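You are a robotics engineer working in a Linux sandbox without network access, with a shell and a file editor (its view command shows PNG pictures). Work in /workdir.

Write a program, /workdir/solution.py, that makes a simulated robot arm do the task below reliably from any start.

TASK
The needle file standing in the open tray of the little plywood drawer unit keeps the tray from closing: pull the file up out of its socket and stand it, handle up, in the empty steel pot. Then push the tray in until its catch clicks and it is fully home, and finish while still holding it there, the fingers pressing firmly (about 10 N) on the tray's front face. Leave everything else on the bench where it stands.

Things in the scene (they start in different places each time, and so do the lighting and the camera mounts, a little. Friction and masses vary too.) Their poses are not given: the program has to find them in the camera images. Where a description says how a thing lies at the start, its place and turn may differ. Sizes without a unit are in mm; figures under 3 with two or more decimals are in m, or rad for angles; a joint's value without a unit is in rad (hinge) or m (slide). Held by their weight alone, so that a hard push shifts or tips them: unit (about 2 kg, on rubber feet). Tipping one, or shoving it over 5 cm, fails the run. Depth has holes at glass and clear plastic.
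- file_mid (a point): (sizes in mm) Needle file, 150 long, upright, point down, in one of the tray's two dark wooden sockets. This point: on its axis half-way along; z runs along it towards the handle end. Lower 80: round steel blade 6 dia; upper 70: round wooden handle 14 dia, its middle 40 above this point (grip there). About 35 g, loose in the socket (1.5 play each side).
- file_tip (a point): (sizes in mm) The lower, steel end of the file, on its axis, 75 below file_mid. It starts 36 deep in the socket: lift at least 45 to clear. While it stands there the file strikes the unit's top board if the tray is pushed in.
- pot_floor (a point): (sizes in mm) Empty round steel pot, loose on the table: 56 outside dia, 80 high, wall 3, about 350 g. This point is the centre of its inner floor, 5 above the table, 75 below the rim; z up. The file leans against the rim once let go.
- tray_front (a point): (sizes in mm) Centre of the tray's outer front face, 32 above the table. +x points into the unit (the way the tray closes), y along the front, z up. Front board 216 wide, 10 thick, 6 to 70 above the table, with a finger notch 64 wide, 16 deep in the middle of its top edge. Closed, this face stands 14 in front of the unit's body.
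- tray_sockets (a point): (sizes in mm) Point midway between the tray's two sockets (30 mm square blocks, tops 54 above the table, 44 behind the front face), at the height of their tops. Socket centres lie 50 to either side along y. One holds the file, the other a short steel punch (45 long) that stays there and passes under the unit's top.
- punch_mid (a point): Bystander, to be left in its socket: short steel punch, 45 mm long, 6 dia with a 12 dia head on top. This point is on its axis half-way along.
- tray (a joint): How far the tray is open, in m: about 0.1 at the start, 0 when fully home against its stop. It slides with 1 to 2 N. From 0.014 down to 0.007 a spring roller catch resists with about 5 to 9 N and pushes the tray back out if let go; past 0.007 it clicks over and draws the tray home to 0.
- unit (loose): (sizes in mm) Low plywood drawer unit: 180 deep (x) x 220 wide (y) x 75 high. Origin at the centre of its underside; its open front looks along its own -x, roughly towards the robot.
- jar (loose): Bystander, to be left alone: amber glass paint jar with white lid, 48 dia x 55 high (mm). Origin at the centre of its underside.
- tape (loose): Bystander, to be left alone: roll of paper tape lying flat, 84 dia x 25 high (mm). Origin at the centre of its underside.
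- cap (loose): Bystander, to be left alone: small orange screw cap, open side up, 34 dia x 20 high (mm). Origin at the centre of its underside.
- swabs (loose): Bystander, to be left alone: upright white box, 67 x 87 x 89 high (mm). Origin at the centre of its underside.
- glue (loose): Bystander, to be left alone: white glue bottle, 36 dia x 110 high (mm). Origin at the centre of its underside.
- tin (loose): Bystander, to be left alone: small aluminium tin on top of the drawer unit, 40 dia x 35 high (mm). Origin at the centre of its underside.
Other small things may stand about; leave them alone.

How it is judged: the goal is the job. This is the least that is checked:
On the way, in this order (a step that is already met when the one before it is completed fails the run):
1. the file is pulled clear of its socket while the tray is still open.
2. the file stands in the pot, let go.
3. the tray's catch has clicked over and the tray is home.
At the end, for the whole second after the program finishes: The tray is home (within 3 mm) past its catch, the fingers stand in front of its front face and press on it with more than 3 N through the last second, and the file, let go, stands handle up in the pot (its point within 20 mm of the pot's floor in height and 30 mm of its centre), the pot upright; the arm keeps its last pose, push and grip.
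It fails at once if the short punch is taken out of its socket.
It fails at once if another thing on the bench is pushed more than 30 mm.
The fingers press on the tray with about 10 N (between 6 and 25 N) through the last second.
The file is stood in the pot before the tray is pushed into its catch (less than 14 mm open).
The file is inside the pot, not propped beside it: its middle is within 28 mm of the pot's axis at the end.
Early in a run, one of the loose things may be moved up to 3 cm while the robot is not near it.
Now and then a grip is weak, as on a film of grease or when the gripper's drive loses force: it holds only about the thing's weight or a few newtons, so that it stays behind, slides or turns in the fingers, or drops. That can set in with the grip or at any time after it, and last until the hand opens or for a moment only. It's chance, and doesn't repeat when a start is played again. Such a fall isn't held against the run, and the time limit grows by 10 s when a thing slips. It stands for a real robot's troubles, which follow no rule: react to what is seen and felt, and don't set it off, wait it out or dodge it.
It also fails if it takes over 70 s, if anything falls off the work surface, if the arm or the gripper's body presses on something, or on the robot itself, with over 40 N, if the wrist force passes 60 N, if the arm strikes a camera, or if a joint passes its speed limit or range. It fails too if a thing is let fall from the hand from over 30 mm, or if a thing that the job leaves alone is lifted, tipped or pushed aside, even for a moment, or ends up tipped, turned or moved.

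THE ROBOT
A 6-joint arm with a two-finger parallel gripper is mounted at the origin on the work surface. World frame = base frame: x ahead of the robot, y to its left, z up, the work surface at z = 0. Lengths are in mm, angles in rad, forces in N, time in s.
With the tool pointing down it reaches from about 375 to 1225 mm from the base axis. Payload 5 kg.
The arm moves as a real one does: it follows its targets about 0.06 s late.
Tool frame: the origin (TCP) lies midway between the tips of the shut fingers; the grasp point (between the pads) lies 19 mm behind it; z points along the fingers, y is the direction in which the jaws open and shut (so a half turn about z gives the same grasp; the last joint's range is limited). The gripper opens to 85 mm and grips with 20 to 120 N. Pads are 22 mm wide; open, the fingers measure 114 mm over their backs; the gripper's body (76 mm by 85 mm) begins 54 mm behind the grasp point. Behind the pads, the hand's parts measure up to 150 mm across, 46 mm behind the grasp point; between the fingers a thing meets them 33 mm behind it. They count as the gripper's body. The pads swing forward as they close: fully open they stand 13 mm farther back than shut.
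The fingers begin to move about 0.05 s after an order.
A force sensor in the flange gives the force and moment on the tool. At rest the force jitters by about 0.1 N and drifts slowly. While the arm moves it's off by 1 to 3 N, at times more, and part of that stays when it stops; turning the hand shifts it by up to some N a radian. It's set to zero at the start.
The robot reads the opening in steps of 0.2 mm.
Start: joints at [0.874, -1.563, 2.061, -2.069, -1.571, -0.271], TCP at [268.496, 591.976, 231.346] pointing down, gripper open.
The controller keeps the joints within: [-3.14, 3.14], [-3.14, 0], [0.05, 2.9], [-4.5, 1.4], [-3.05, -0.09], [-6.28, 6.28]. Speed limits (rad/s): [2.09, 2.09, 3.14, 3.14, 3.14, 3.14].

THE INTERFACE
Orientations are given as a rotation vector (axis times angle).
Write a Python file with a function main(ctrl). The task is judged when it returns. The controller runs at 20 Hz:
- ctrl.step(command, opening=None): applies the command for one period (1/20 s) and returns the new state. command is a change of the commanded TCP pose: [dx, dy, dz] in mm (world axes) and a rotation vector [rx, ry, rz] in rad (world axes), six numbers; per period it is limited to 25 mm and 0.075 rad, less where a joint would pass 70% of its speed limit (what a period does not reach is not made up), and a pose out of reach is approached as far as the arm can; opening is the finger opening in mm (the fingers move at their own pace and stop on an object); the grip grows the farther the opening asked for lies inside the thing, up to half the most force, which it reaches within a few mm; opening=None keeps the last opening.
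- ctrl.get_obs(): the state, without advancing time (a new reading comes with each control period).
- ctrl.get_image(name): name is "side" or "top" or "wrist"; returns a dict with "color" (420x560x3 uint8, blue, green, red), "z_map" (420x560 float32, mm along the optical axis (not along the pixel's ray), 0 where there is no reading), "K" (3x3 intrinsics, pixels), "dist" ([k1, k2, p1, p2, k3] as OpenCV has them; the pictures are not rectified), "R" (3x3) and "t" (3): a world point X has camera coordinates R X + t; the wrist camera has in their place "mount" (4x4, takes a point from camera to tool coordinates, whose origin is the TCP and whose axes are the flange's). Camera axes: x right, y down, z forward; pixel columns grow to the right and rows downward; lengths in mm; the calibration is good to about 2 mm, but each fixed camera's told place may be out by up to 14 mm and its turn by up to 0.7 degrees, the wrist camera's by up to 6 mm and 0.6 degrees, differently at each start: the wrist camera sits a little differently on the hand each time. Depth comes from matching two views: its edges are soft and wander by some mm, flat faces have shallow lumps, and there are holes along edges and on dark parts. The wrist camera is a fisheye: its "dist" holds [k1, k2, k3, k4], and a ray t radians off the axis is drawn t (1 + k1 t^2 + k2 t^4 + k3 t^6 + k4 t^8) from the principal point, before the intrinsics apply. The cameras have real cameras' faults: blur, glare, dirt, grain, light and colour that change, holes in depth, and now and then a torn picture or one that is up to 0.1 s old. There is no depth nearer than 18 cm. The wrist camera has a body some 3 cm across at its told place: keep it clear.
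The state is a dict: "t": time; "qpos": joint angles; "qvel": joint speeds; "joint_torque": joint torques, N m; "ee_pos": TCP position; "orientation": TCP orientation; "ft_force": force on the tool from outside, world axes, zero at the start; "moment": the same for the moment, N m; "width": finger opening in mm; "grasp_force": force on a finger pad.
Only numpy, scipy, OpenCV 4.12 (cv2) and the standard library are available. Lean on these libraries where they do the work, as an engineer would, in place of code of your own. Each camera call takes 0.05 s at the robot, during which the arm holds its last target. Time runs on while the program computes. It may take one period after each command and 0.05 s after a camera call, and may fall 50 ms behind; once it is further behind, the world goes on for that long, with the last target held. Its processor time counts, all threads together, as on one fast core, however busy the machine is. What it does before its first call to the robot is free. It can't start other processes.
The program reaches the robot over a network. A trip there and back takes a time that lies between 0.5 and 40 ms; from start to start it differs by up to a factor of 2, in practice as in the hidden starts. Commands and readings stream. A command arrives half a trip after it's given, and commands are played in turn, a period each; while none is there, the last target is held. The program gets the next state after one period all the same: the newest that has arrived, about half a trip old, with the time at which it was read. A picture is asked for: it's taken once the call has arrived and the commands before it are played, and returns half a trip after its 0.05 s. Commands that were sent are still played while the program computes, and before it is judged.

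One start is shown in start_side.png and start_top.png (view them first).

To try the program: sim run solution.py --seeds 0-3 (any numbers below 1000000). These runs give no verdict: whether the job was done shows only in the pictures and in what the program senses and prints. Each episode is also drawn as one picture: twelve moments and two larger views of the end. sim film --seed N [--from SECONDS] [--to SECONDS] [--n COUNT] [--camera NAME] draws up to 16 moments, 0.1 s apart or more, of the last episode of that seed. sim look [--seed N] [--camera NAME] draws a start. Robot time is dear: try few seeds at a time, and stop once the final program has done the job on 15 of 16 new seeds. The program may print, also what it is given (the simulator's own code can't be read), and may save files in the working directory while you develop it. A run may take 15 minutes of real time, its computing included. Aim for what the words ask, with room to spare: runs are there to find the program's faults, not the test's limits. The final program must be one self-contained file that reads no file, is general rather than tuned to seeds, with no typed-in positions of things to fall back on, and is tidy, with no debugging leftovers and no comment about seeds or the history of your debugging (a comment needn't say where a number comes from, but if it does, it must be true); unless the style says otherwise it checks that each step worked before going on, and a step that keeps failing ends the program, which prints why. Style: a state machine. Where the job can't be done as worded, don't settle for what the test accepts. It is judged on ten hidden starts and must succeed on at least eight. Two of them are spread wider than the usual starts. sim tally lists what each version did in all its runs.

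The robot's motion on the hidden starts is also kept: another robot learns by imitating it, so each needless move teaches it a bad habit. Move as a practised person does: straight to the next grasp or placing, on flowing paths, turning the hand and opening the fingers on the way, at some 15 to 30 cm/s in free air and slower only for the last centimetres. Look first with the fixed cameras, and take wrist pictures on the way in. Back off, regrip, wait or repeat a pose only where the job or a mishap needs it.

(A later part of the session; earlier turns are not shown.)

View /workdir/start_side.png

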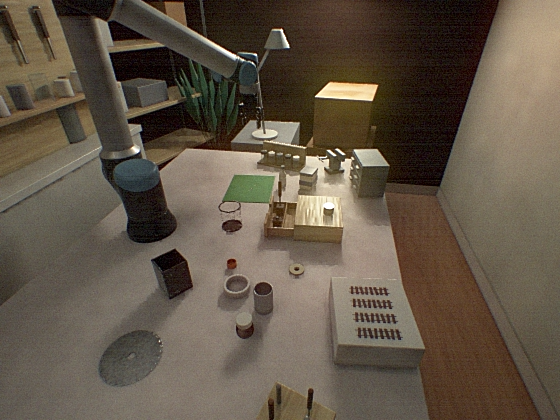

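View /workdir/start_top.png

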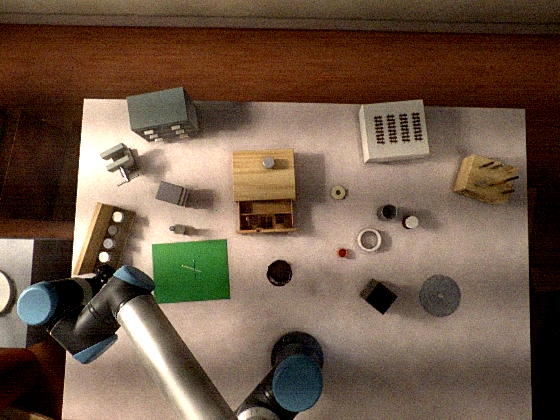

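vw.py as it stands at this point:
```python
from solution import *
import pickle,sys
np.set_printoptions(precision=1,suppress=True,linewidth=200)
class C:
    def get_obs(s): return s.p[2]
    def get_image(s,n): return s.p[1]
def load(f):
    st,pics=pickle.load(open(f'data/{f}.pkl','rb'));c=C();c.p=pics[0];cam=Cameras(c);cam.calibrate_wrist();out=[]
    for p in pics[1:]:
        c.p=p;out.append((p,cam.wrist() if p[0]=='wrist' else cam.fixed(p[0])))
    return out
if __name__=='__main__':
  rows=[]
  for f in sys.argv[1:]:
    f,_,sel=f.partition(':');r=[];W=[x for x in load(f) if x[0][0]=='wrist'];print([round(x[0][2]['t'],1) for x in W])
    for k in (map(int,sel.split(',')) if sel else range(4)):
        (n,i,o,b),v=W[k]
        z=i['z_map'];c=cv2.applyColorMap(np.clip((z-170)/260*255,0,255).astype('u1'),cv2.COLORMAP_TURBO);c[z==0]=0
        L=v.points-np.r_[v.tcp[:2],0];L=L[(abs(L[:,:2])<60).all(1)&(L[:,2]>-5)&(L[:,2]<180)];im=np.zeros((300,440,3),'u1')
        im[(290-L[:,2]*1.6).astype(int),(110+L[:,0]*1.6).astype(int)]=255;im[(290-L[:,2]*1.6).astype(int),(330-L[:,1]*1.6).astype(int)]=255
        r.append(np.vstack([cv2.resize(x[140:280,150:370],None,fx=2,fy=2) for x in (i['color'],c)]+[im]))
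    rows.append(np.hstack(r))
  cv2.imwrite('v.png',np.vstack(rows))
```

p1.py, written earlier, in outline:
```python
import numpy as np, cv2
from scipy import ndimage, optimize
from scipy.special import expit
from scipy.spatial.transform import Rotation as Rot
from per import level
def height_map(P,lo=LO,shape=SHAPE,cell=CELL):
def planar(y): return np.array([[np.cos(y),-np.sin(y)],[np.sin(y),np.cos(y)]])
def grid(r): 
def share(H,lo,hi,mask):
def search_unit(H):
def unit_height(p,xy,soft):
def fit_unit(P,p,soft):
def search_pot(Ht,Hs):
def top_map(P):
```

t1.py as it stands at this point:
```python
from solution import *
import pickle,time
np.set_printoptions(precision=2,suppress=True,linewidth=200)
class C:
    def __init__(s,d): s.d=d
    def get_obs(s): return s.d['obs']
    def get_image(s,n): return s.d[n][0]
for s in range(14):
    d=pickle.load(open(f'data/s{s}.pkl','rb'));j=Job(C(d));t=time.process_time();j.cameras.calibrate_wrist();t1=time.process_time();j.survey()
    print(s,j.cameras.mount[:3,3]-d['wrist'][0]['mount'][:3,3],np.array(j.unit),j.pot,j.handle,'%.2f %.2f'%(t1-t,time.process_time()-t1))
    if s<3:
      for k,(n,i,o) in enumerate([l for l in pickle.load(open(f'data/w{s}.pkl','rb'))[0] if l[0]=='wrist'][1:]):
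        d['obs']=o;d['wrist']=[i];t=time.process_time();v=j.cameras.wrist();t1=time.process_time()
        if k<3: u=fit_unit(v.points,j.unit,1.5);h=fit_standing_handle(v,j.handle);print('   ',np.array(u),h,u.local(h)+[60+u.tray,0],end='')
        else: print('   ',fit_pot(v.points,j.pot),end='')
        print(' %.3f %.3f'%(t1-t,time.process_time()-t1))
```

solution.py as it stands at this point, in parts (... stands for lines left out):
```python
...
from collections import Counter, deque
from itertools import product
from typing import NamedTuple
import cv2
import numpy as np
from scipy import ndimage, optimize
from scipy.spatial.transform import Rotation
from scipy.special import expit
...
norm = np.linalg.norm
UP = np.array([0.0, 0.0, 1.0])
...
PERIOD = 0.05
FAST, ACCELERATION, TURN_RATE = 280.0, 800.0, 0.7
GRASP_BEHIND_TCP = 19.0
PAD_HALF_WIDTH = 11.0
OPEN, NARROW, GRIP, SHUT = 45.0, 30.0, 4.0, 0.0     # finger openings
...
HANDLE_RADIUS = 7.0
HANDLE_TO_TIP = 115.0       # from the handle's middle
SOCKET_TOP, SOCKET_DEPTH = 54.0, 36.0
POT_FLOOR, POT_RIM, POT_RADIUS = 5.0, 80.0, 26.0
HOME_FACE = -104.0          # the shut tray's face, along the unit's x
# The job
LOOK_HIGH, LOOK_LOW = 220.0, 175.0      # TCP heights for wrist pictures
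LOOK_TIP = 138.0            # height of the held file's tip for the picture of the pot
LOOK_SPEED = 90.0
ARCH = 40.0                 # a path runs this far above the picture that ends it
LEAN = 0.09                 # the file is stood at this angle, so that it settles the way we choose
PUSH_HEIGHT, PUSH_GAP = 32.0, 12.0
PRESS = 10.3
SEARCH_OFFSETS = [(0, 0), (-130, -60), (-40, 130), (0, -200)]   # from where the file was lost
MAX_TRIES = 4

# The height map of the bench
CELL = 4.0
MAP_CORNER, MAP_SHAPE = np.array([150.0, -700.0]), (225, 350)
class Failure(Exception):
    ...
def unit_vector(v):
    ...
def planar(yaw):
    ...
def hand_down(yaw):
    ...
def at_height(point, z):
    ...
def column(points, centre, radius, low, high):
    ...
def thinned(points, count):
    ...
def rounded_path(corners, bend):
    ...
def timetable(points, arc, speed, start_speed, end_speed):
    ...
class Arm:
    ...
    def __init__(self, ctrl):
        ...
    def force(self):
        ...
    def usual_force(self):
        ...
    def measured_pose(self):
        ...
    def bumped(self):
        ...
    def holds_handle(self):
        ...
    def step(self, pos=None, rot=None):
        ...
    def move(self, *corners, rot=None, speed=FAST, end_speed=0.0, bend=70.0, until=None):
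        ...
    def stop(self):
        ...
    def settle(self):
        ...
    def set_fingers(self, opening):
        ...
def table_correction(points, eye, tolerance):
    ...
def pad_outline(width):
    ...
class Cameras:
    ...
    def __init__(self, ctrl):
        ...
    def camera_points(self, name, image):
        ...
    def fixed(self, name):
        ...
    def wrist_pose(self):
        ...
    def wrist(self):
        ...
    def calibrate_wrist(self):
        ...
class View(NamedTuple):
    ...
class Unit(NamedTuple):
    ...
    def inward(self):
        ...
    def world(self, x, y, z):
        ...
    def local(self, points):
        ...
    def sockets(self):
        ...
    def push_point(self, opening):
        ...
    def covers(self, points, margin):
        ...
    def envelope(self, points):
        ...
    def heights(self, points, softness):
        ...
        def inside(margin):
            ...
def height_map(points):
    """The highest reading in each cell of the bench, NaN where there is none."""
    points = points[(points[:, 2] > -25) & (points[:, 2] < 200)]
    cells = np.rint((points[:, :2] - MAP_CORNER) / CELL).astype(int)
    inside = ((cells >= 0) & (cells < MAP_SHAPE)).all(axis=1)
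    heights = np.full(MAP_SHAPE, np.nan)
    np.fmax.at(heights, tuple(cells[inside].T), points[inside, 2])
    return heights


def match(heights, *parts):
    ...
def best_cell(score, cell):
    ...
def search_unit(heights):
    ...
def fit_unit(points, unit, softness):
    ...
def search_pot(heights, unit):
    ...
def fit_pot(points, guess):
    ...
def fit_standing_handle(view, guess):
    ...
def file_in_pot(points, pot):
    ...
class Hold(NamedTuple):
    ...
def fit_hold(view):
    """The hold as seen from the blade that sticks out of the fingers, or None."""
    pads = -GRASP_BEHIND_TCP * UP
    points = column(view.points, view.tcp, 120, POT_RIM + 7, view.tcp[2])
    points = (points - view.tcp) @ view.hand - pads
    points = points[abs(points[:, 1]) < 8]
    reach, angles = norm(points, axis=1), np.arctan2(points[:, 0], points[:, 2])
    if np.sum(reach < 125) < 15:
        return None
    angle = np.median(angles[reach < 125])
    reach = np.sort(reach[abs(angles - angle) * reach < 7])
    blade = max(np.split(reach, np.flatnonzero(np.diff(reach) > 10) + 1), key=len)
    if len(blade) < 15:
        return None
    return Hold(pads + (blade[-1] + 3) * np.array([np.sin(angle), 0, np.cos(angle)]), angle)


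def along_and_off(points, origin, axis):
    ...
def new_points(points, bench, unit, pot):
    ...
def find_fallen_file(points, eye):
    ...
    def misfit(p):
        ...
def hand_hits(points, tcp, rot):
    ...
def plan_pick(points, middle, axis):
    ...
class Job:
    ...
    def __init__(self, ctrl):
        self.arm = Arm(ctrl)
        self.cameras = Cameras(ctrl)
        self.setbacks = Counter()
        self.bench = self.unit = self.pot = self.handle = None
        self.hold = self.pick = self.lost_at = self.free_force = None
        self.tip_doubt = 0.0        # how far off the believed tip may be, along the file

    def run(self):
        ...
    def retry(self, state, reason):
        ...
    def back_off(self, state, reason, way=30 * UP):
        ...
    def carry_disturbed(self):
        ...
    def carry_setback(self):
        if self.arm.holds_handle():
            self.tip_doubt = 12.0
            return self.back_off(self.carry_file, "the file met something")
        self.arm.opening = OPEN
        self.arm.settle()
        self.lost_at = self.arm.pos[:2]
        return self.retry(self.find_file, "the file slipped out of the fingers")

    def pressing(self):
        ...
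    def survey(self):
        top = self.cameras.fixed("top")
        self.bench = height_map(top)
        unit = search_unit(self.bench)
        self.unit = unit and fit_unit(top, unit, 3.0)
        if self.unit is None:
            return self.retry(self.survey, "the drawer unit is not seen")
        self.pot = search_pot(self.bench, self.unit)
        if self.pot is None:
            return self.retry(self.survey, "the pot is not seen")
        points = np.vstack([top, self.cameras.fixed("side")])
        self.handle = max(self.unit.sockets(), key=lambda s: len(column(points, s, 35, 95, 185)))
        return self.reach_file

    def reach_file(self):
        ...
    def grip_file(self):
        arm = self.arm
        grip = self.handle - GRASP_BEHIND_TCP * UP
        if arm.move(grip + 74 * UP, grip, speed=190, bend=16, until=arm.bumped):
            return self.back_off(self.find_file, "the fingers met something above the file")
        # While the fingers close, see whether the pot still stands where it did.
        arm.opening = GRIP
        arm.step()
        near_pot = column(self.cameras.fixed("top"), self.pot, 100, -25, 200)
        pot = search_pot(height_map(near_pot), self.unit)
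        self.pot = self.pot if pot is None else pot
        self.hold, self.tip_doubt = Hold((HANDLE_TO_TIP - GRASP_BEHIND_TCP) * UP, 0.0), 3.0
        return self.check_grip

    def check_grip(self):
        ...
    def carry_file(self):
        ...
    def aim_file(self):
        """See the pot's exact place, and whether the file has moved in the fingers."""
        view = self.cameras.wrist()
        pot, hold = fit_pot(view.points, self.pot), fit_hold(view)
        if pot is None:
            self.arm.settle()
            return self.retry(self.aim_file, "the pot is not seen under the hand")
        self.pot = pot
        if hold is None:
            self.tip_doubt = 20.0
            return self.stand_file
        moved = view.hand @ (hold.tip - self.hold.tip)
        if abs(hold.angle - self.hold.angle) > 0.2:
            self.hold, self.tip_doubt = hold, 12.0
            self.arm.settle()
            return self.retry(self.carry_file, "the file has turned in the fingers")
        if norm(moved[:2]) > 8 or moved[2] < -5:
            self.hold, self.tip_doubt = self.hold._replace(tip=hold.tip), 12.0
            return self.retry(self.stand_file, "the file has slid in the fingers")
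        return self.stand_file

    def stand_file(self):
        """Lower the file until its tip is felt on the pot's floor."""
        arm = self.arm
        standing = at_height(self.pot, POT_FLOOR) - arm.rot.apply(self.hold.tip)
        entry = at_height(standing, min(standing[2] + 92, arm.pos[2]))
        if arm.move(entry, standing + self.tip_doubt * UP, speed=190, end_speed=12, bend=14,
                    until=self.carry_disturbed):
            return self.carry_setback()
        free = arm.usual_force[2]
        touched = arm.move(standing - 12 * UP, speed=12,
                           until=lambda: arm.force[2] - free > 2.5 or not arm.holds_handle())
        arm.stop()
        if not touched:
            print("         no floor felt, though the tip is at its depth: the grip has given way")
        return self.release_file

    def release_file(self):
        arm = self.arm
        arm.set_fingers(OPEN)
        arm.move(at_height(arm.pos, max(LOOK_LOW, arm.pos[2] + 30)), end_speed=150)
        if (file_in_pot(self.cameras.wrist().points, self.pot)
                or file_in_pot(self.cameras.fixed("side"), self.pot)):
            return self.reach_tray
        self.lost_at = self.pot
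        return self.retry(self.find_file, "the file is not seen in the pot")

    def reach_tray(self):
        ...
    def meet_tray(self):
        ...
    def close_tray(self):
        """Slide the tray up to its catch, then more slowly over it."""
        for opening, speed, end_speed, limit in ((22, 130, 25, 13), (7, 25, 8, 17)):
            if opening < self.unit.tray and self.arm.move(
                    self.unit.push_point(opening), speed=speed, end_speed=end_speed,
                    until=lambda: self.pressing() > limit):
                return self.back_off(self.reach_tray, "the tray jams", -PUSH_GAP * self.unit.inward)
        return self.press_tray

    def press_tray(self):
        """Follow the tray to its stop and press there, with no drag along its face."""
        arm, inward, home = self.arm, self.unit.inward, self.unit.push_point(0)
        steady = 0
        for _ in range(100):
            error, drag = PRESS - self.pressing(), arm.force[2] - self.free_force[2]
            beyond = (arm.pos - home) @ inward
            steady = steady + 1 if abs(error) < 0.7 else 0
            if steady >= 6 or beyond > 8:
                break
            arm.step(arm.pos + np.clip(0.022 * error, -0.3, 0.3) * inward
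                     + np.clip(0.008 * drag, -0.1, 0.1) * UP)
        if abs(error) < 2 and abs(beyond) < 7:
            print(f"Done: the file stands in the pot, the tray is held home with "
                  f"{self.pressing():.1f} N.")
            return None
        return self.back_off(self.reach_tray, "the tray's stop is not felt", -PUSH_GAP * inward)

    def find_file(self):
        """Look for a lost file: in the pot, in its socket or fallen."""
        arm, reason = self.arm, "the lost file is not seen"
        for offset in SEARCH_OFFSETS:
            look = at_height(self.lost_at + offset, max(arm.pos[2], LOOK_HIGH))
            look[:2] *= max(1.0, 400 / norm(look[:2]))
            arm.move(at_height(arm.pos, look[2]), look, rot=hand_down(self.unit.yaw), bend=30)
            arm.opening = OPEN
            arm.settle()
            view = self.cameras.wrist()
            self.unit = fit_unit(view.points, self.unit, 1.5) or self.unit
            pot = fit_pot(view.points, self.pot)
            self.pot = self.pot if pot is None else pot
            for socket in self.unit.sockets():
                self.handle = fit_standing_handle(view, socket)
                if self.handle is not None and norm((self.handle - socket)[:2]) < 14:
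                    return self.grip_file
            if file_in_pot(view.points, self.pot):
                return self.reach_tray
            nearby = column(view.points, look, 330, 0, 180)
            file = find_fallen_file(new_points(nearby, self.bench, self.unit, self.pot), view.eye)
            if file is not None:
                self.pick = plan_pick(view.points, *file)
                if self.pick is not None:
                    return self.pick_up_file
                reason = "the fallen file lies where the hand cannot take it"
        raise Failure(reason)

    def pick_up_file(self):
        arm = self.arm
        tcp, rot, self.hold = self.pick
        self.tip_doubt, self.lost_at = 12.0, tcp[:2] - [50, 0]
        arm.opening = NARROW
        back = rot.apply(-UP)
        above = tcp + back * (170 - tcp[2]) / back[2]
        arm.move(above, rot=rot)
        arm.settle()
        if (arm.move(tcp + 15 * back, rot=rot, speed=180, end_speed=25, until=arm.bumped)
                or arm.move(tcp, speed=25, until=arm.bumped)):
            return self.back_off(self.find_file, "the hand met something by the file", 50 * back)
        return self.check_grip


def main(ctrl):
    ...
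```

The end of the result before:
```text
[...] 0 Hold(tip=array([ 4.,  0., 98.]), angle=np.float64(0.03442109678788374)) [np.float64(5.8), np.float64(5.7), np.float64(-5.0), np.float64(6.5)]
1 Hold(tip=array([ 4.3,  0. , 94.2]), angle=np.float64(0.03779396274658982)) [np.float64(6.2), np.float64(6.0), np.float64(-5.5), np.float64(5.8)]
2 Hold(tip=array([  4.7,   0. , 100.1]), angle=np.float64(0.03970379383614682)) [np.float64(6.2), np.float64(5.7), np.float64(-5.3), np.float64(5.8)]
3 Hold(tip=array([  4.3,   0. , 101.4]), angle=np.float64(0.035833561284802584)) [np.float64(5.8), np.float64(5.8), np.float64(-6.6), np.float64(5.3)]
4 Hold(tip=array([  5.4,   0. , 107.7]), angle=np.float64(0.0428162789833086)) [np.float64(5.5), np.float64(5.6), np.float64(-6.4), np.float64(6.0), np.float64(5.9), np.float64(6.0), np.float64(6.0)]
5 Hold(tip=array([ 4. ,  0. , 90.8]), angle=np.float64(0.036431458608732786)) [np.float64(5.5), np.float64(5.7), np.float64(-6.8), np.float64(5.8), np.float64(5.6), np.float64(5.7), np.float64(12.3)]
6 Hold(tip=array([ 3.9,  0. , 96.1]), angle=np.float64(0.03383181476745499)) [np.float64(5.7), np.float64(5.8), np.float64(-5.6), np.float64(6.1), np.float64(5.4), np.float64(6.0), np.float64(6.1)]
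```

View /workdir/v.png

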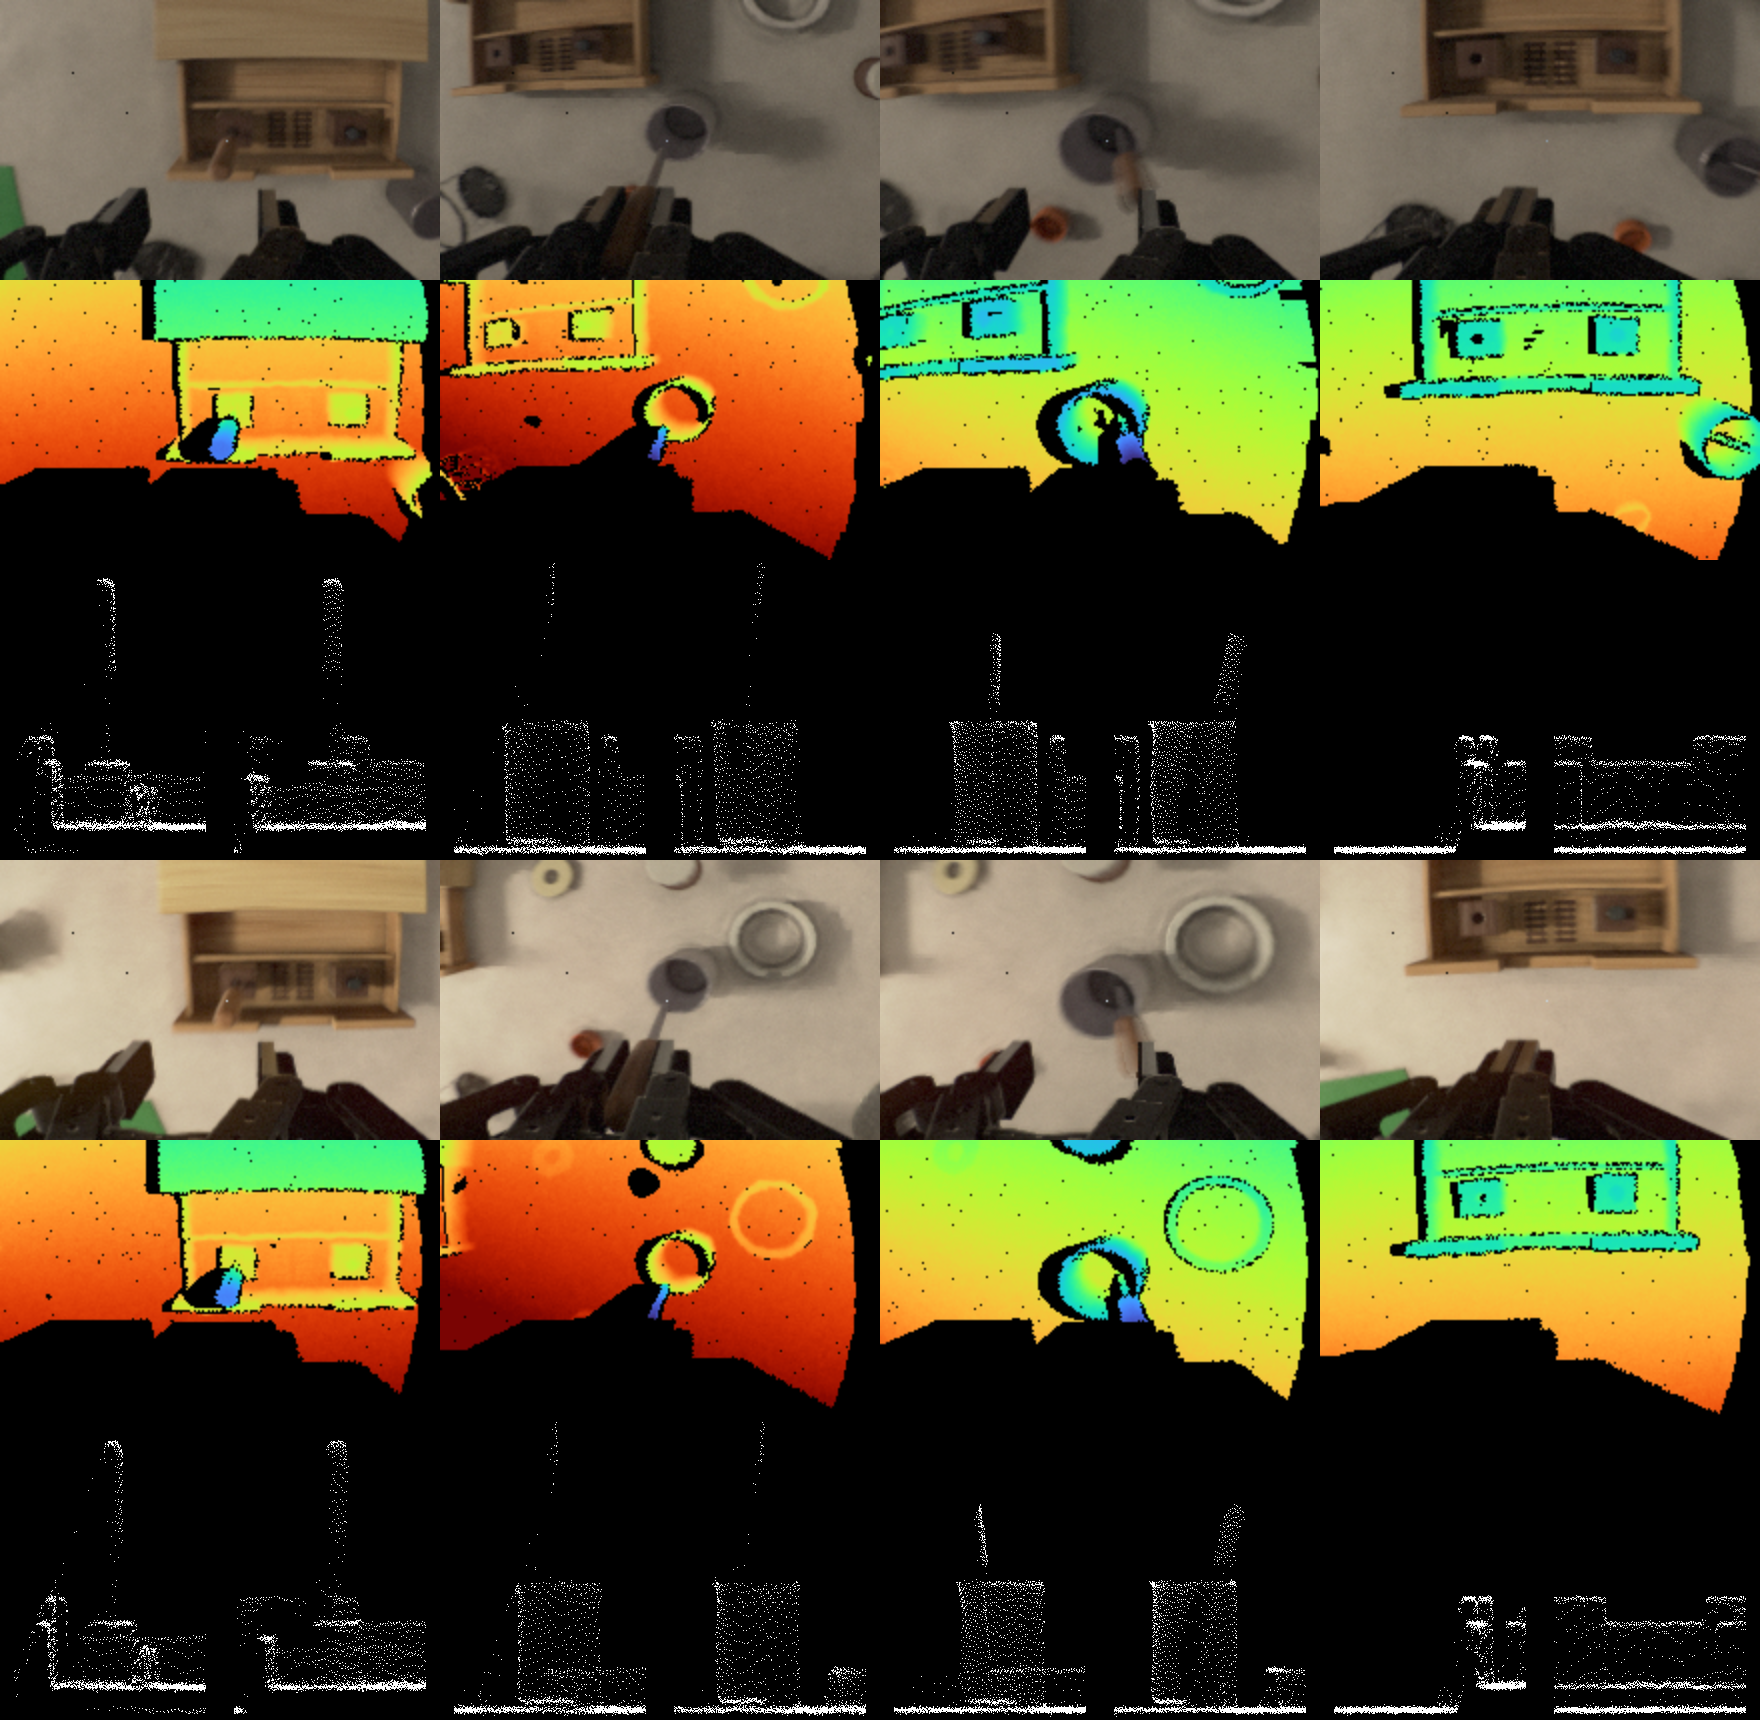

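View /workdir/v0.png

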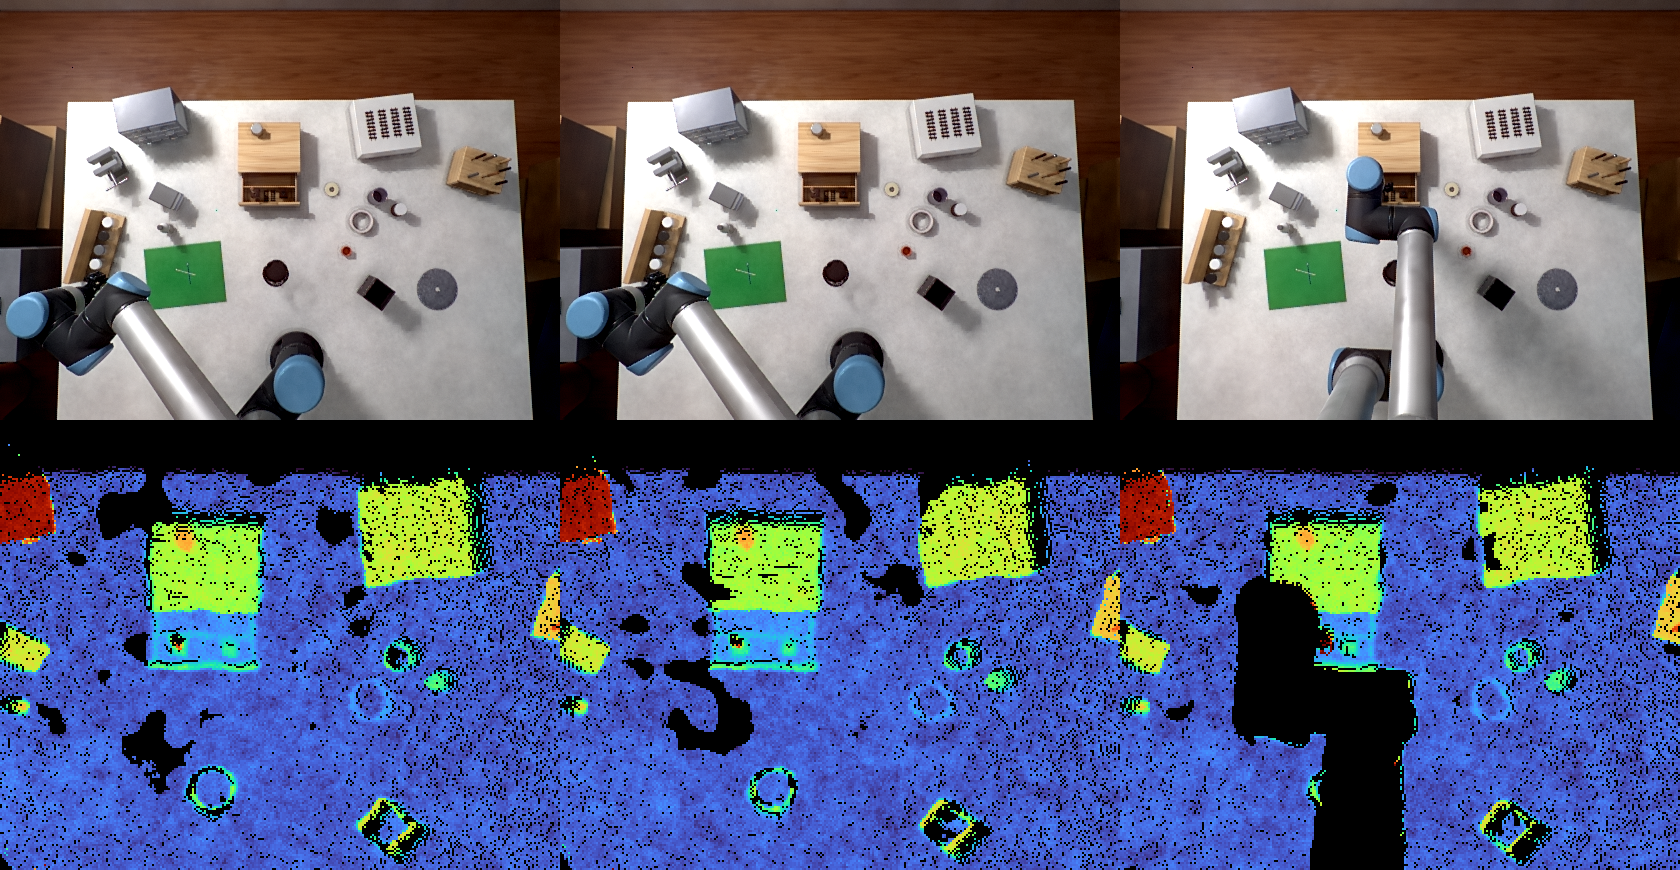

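```bash
cd /workdir; cat > ed.py <<'E'
s=open('solution.py').read()
def rep(a,b):
    global s
    assert s.count(a)==1,(s.count(a),a)
    s=s.replace(a,b)
def between(a,b,new): rep(s[s.index(a):s.index(b,s.index(a))],new)
def save(): open('solution.py','w').write(s)
E
python3 - <<'E'
from ed import *
rep("PRESS = 10.3","PRESS = 10.0")
between("    def press_tray","    def find_file",'''    def press_tray(self):
        """Follow the tray to its stop and press there.

        The hand keeps its height: as the wrist yields, the pads bear down on the face, and
        that added weight keeps the unit from sliding. If it slides anyway, push no farther.
        """
        arm, inward, home = self.arm, self.unit.inward, self.unit.push_point(0)
        steady, last_free = 0, arm.pos
        for _ in range(80):
            error = PRESS - self.pressing()
            steady = steady + 1 if abs(error) < 0.8 else 0
            if error > PRESS / 2:
                last_free = arm.pos
            if steady >= 5 or norm(arm.pos - last_free) > 1.5 or (arm.pos - home) @ inward > 9:
                break
            arm.step(arm.pos + (0.026 if error > 7 else 0.015) * error * inward)
        short = (home - arm.pos) @ inward
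        if short > 6:
            return self.back_off(self.reach_tray, "the tray stops short", -PUSH_GAP * inward)
        if self.pressing() < 6.5:
            raise Failure(f"the unit gives way under {self.pressing():.1f} N")
        print(f"Done: the file stands in the pot, the tray is held home "
              f"with {self.pressing():.1f} N.")
        return None

''')
rep("(7, 25, 8, 17)","(4.5, 25, 8, 18)")
between("        if hold is None:\n            self.tip_doubt","    def release_file",'''        if hold is None:
            return self.stand_file
        moved = view.hand @ (hold.tip - self.hold.tip)
        if abs(hold.angle - self.hold.angle) > 0.2:
            self.hold = hold
            self.arm.settle()
            return self.retry(self.carry_file, "the file has turned in the fingers")
        if norm(moved[:2]) > 10 or moved[2] < -10:
            self.hold = self.hold._replace(tip=hold.tip)
            return self.retry(self.stand_file, "the file has slid in the fingers")
        return self.stand_file

    def stand_file(self):
        """Lower the file until its tip is felt on the pot's floor."""
        arm = self.arm
        standing = at_height(self.pot, POT_FLOOR) - arm.rot.apply(self.hold.tip)
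        entry = at_height(standing, min(standing[2] + 92, arm.pos[2]))
        if (arm.move(entry, standing + 14 * UP, speed=190, end_speed=30, bend=14,
                     until=self.carry_disturbed)
                or arm.move(standing + 2 * UP, speed=30, end_speed=12,
                            until=self.carry_disturbed)):
            if arm.pos[2] > standing[2] + 20 or not arm.holds_handle():
                return self.carry_setback()
        else:
            free = arm.usual_force[2]
            if not arm.move(standing - 14 * UP, speed=12, until=lambda: arm.force[2] - free > 2.5):
                return self.retry(self.release_file, "the file is down, but no floor is felt")
        arm.stop()
        return self.release_file

''')
rep("        self.tip_doubt = 0.0        # how far off the believed tip may be, along the file\n","")
rep("            self.tip_doubt = 12.0\n","")
rep("self.hold, self.tip_doubt = Hold((HANDLE_TO_TIP - GRASP_BEHIND_TCP) * UP, 0.0), 3.0","self.hold = Hold((HANDLE_TO_TIP - GRASP_BEHIND_TCP) * UP, 0.0)")
rep("self.tip_doubt, self.lost_at = 12.0, tcp[:2] - [50, 0]","self.lost_at = tcp[:2] - [50, 0]")
rep('''    reach = np.sort(reach[abs(angles - angle) * reach < 7])
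    blade = max(np.split(reach, np.flatnonzero(np.diff(reach) > 10) + 1), key=len)''','''    reach = np.sort(reach[abs(angles - angle) * reach < 5])
    blade = max(np.split(reach, np.flatnonzero(np.diff(reach) > 8) + 1), key=len)''')
rep("    return Hold(pads + (blade[-1] + 3) * np.array([np.sin(angle), 0, np.cos(angle)]), angle)",
"    length = blade[-4] + 5      # the last few points are often strays behind the tip\n    return Hold(pads + length * np.array([np.sin(angle), 0, np.cos(angle)]), angle)")
rep('''    np.fmax.at(heights, tuple(cells[inside].T), points[inside, 2])
    return heights''','''    np.fmax.at(heights, tuple(cells[inside].T), points[inside, 2])
    seen = cv2.blur(np.isfinite(heights).astype(float), (3, 3))
    pinholes = np.isnan(heights) & (seen > 0.3)
    heights[pinholes] = cv2.blur(np.nan_to_num(heights), (3, 3))[pinholes] / seen[pinholes]
    return heights''')
rep('''        top = self.cameras.fixed("top")
''','''        top = np.vstack([self.cameras.fixed("top") for _ in range(2)])
''')
save()
E
python3 - <<'E'
from vw import *
import solution as S
from p1 import peaks
for s in range(7):
    W=[v for p,v in load(f'r{s}') if p[0]=='wrist'];print(s,fit_hold(W[1]).tip)
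bc=S.best_cell
def spy(sc,cell):
    if cell==CELL: print(peaks(sc),end=' ')
    return bc(sc,cell)
S.best_cell=spy
for s in range(14):
    d=pickle.load(open(f'data/s{s}.pkl','rb'));c=C();cam=Cameras(c);P=[]
    for i in d['top']: c.p=(0,i);P.append(cam.fixed('top'))
    H=height_map(np.vstack(P[:2]));u=fit_unit(np.vstack(P[:2]),search_unit(H),3);search_pot(H,u);search_pot(height_map(P[2]),u);print()
L=load('r5');H=height_map(L[0][1]);search_pot(H,search_unit(H))
E
```

```text
0 [ 3.7  0.  89.6]
1 [ 4.   0.  87.3]
2 [ 4.3  0.  88.3]
3 [ 4.   0.  92.6]
4 [ 4.8  0.  92.4]
5 [ 3.8  0.  85.5]
6 [ 3.7  0.  90. ]
[(0.95, 554, -376), (0.52, 306, 56), (0.52, 438, 668)] [(0.9, 550, -372), (0.54, 302, 88), (0.54, 486, 652)] 
[(0.85, 630, -196), (0.58, 286, 88), (0.53, 462, 660)] [(0.85, 626, -196), (0.54, 290, 96), (0.5, 458, 656)] 
[(0.82, 510, -276), (0.56, 302, 88), (0.5, 426, 664)] [(0.75, 510, -276), (0.58, 294, 76), (0.5, 374, 676)] 
[(0.87, 442, -184), (0.54, 298, 84), (0.51, 422, 664)] [(0.7, 442, -188), (0.5, 374, 676), (0.5, 522, -384)] 
[(0.92, 446, -260), (0.52, 302, 96), (0.51, 254, -276)] [(0.83, 446, -264), (0.56, 282, 72), (0.51, 562, -288)] 
[(0.93, 574, -300), (0.53, 314, 92), (0.52, 378, 676)] [(0.84, 574, -304), (0.56, 314, 92), (0.52, 426, 672)] 
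[(0.93, 514, -340), (0.53, 282, 68), (0.49, 366, 676)] [(0.81, 514, -340), (0.54, 318, 60), (0.5, 454, 664)] 
[(0.91, 446, -300), (0.5, 462, 132), (0.48, 402, 660)] [(0.8, 446, -300), (0.53, 358, 684), (0.52, 278, 76)] 
[(0.92, 426, -380), (0.53, 282, 64), (0.5, 502, 60)] [(0.87, 426, -380), (0.55, 374, 672), (0.52, 282, 72)] 
[(0.9, 486, -440), (0.56, 434, 676), (0.55, 310, 100)] [(0.83, 482, -436), (0.55, 434, 676), (0.53, 290, 132)] 
[(0.97, 530, -496), (0.56, 378, 672), (0.53, 290, 72)] [(0.87, 534, -496), (0.54, 294, 80), (0.53, 474, 648)] 
[(0.75, 398, -212), (0.54, 282, 80), (0.49, 410, -44)] [(0.68, 398, -212), (0.54, 434, 116), (0.53, 426, 68)] 
[(0.8, 558, -160), (0.6, 282, 84), (0.5, 418, 668)] [(0.76, 558, -160), (0.52, 290, 92), (0.52, 414, 668)] 
[(0.88, 430, -372), (0.59, 286, 72), (0.53, 422, 672)] [(0.77, 430, -376), (0.56, 470, 664), (0.54, 418, 668)] 
[(0.73, 574, -304), (0.55, 254, -276), (0.55, 378, 680)]
```

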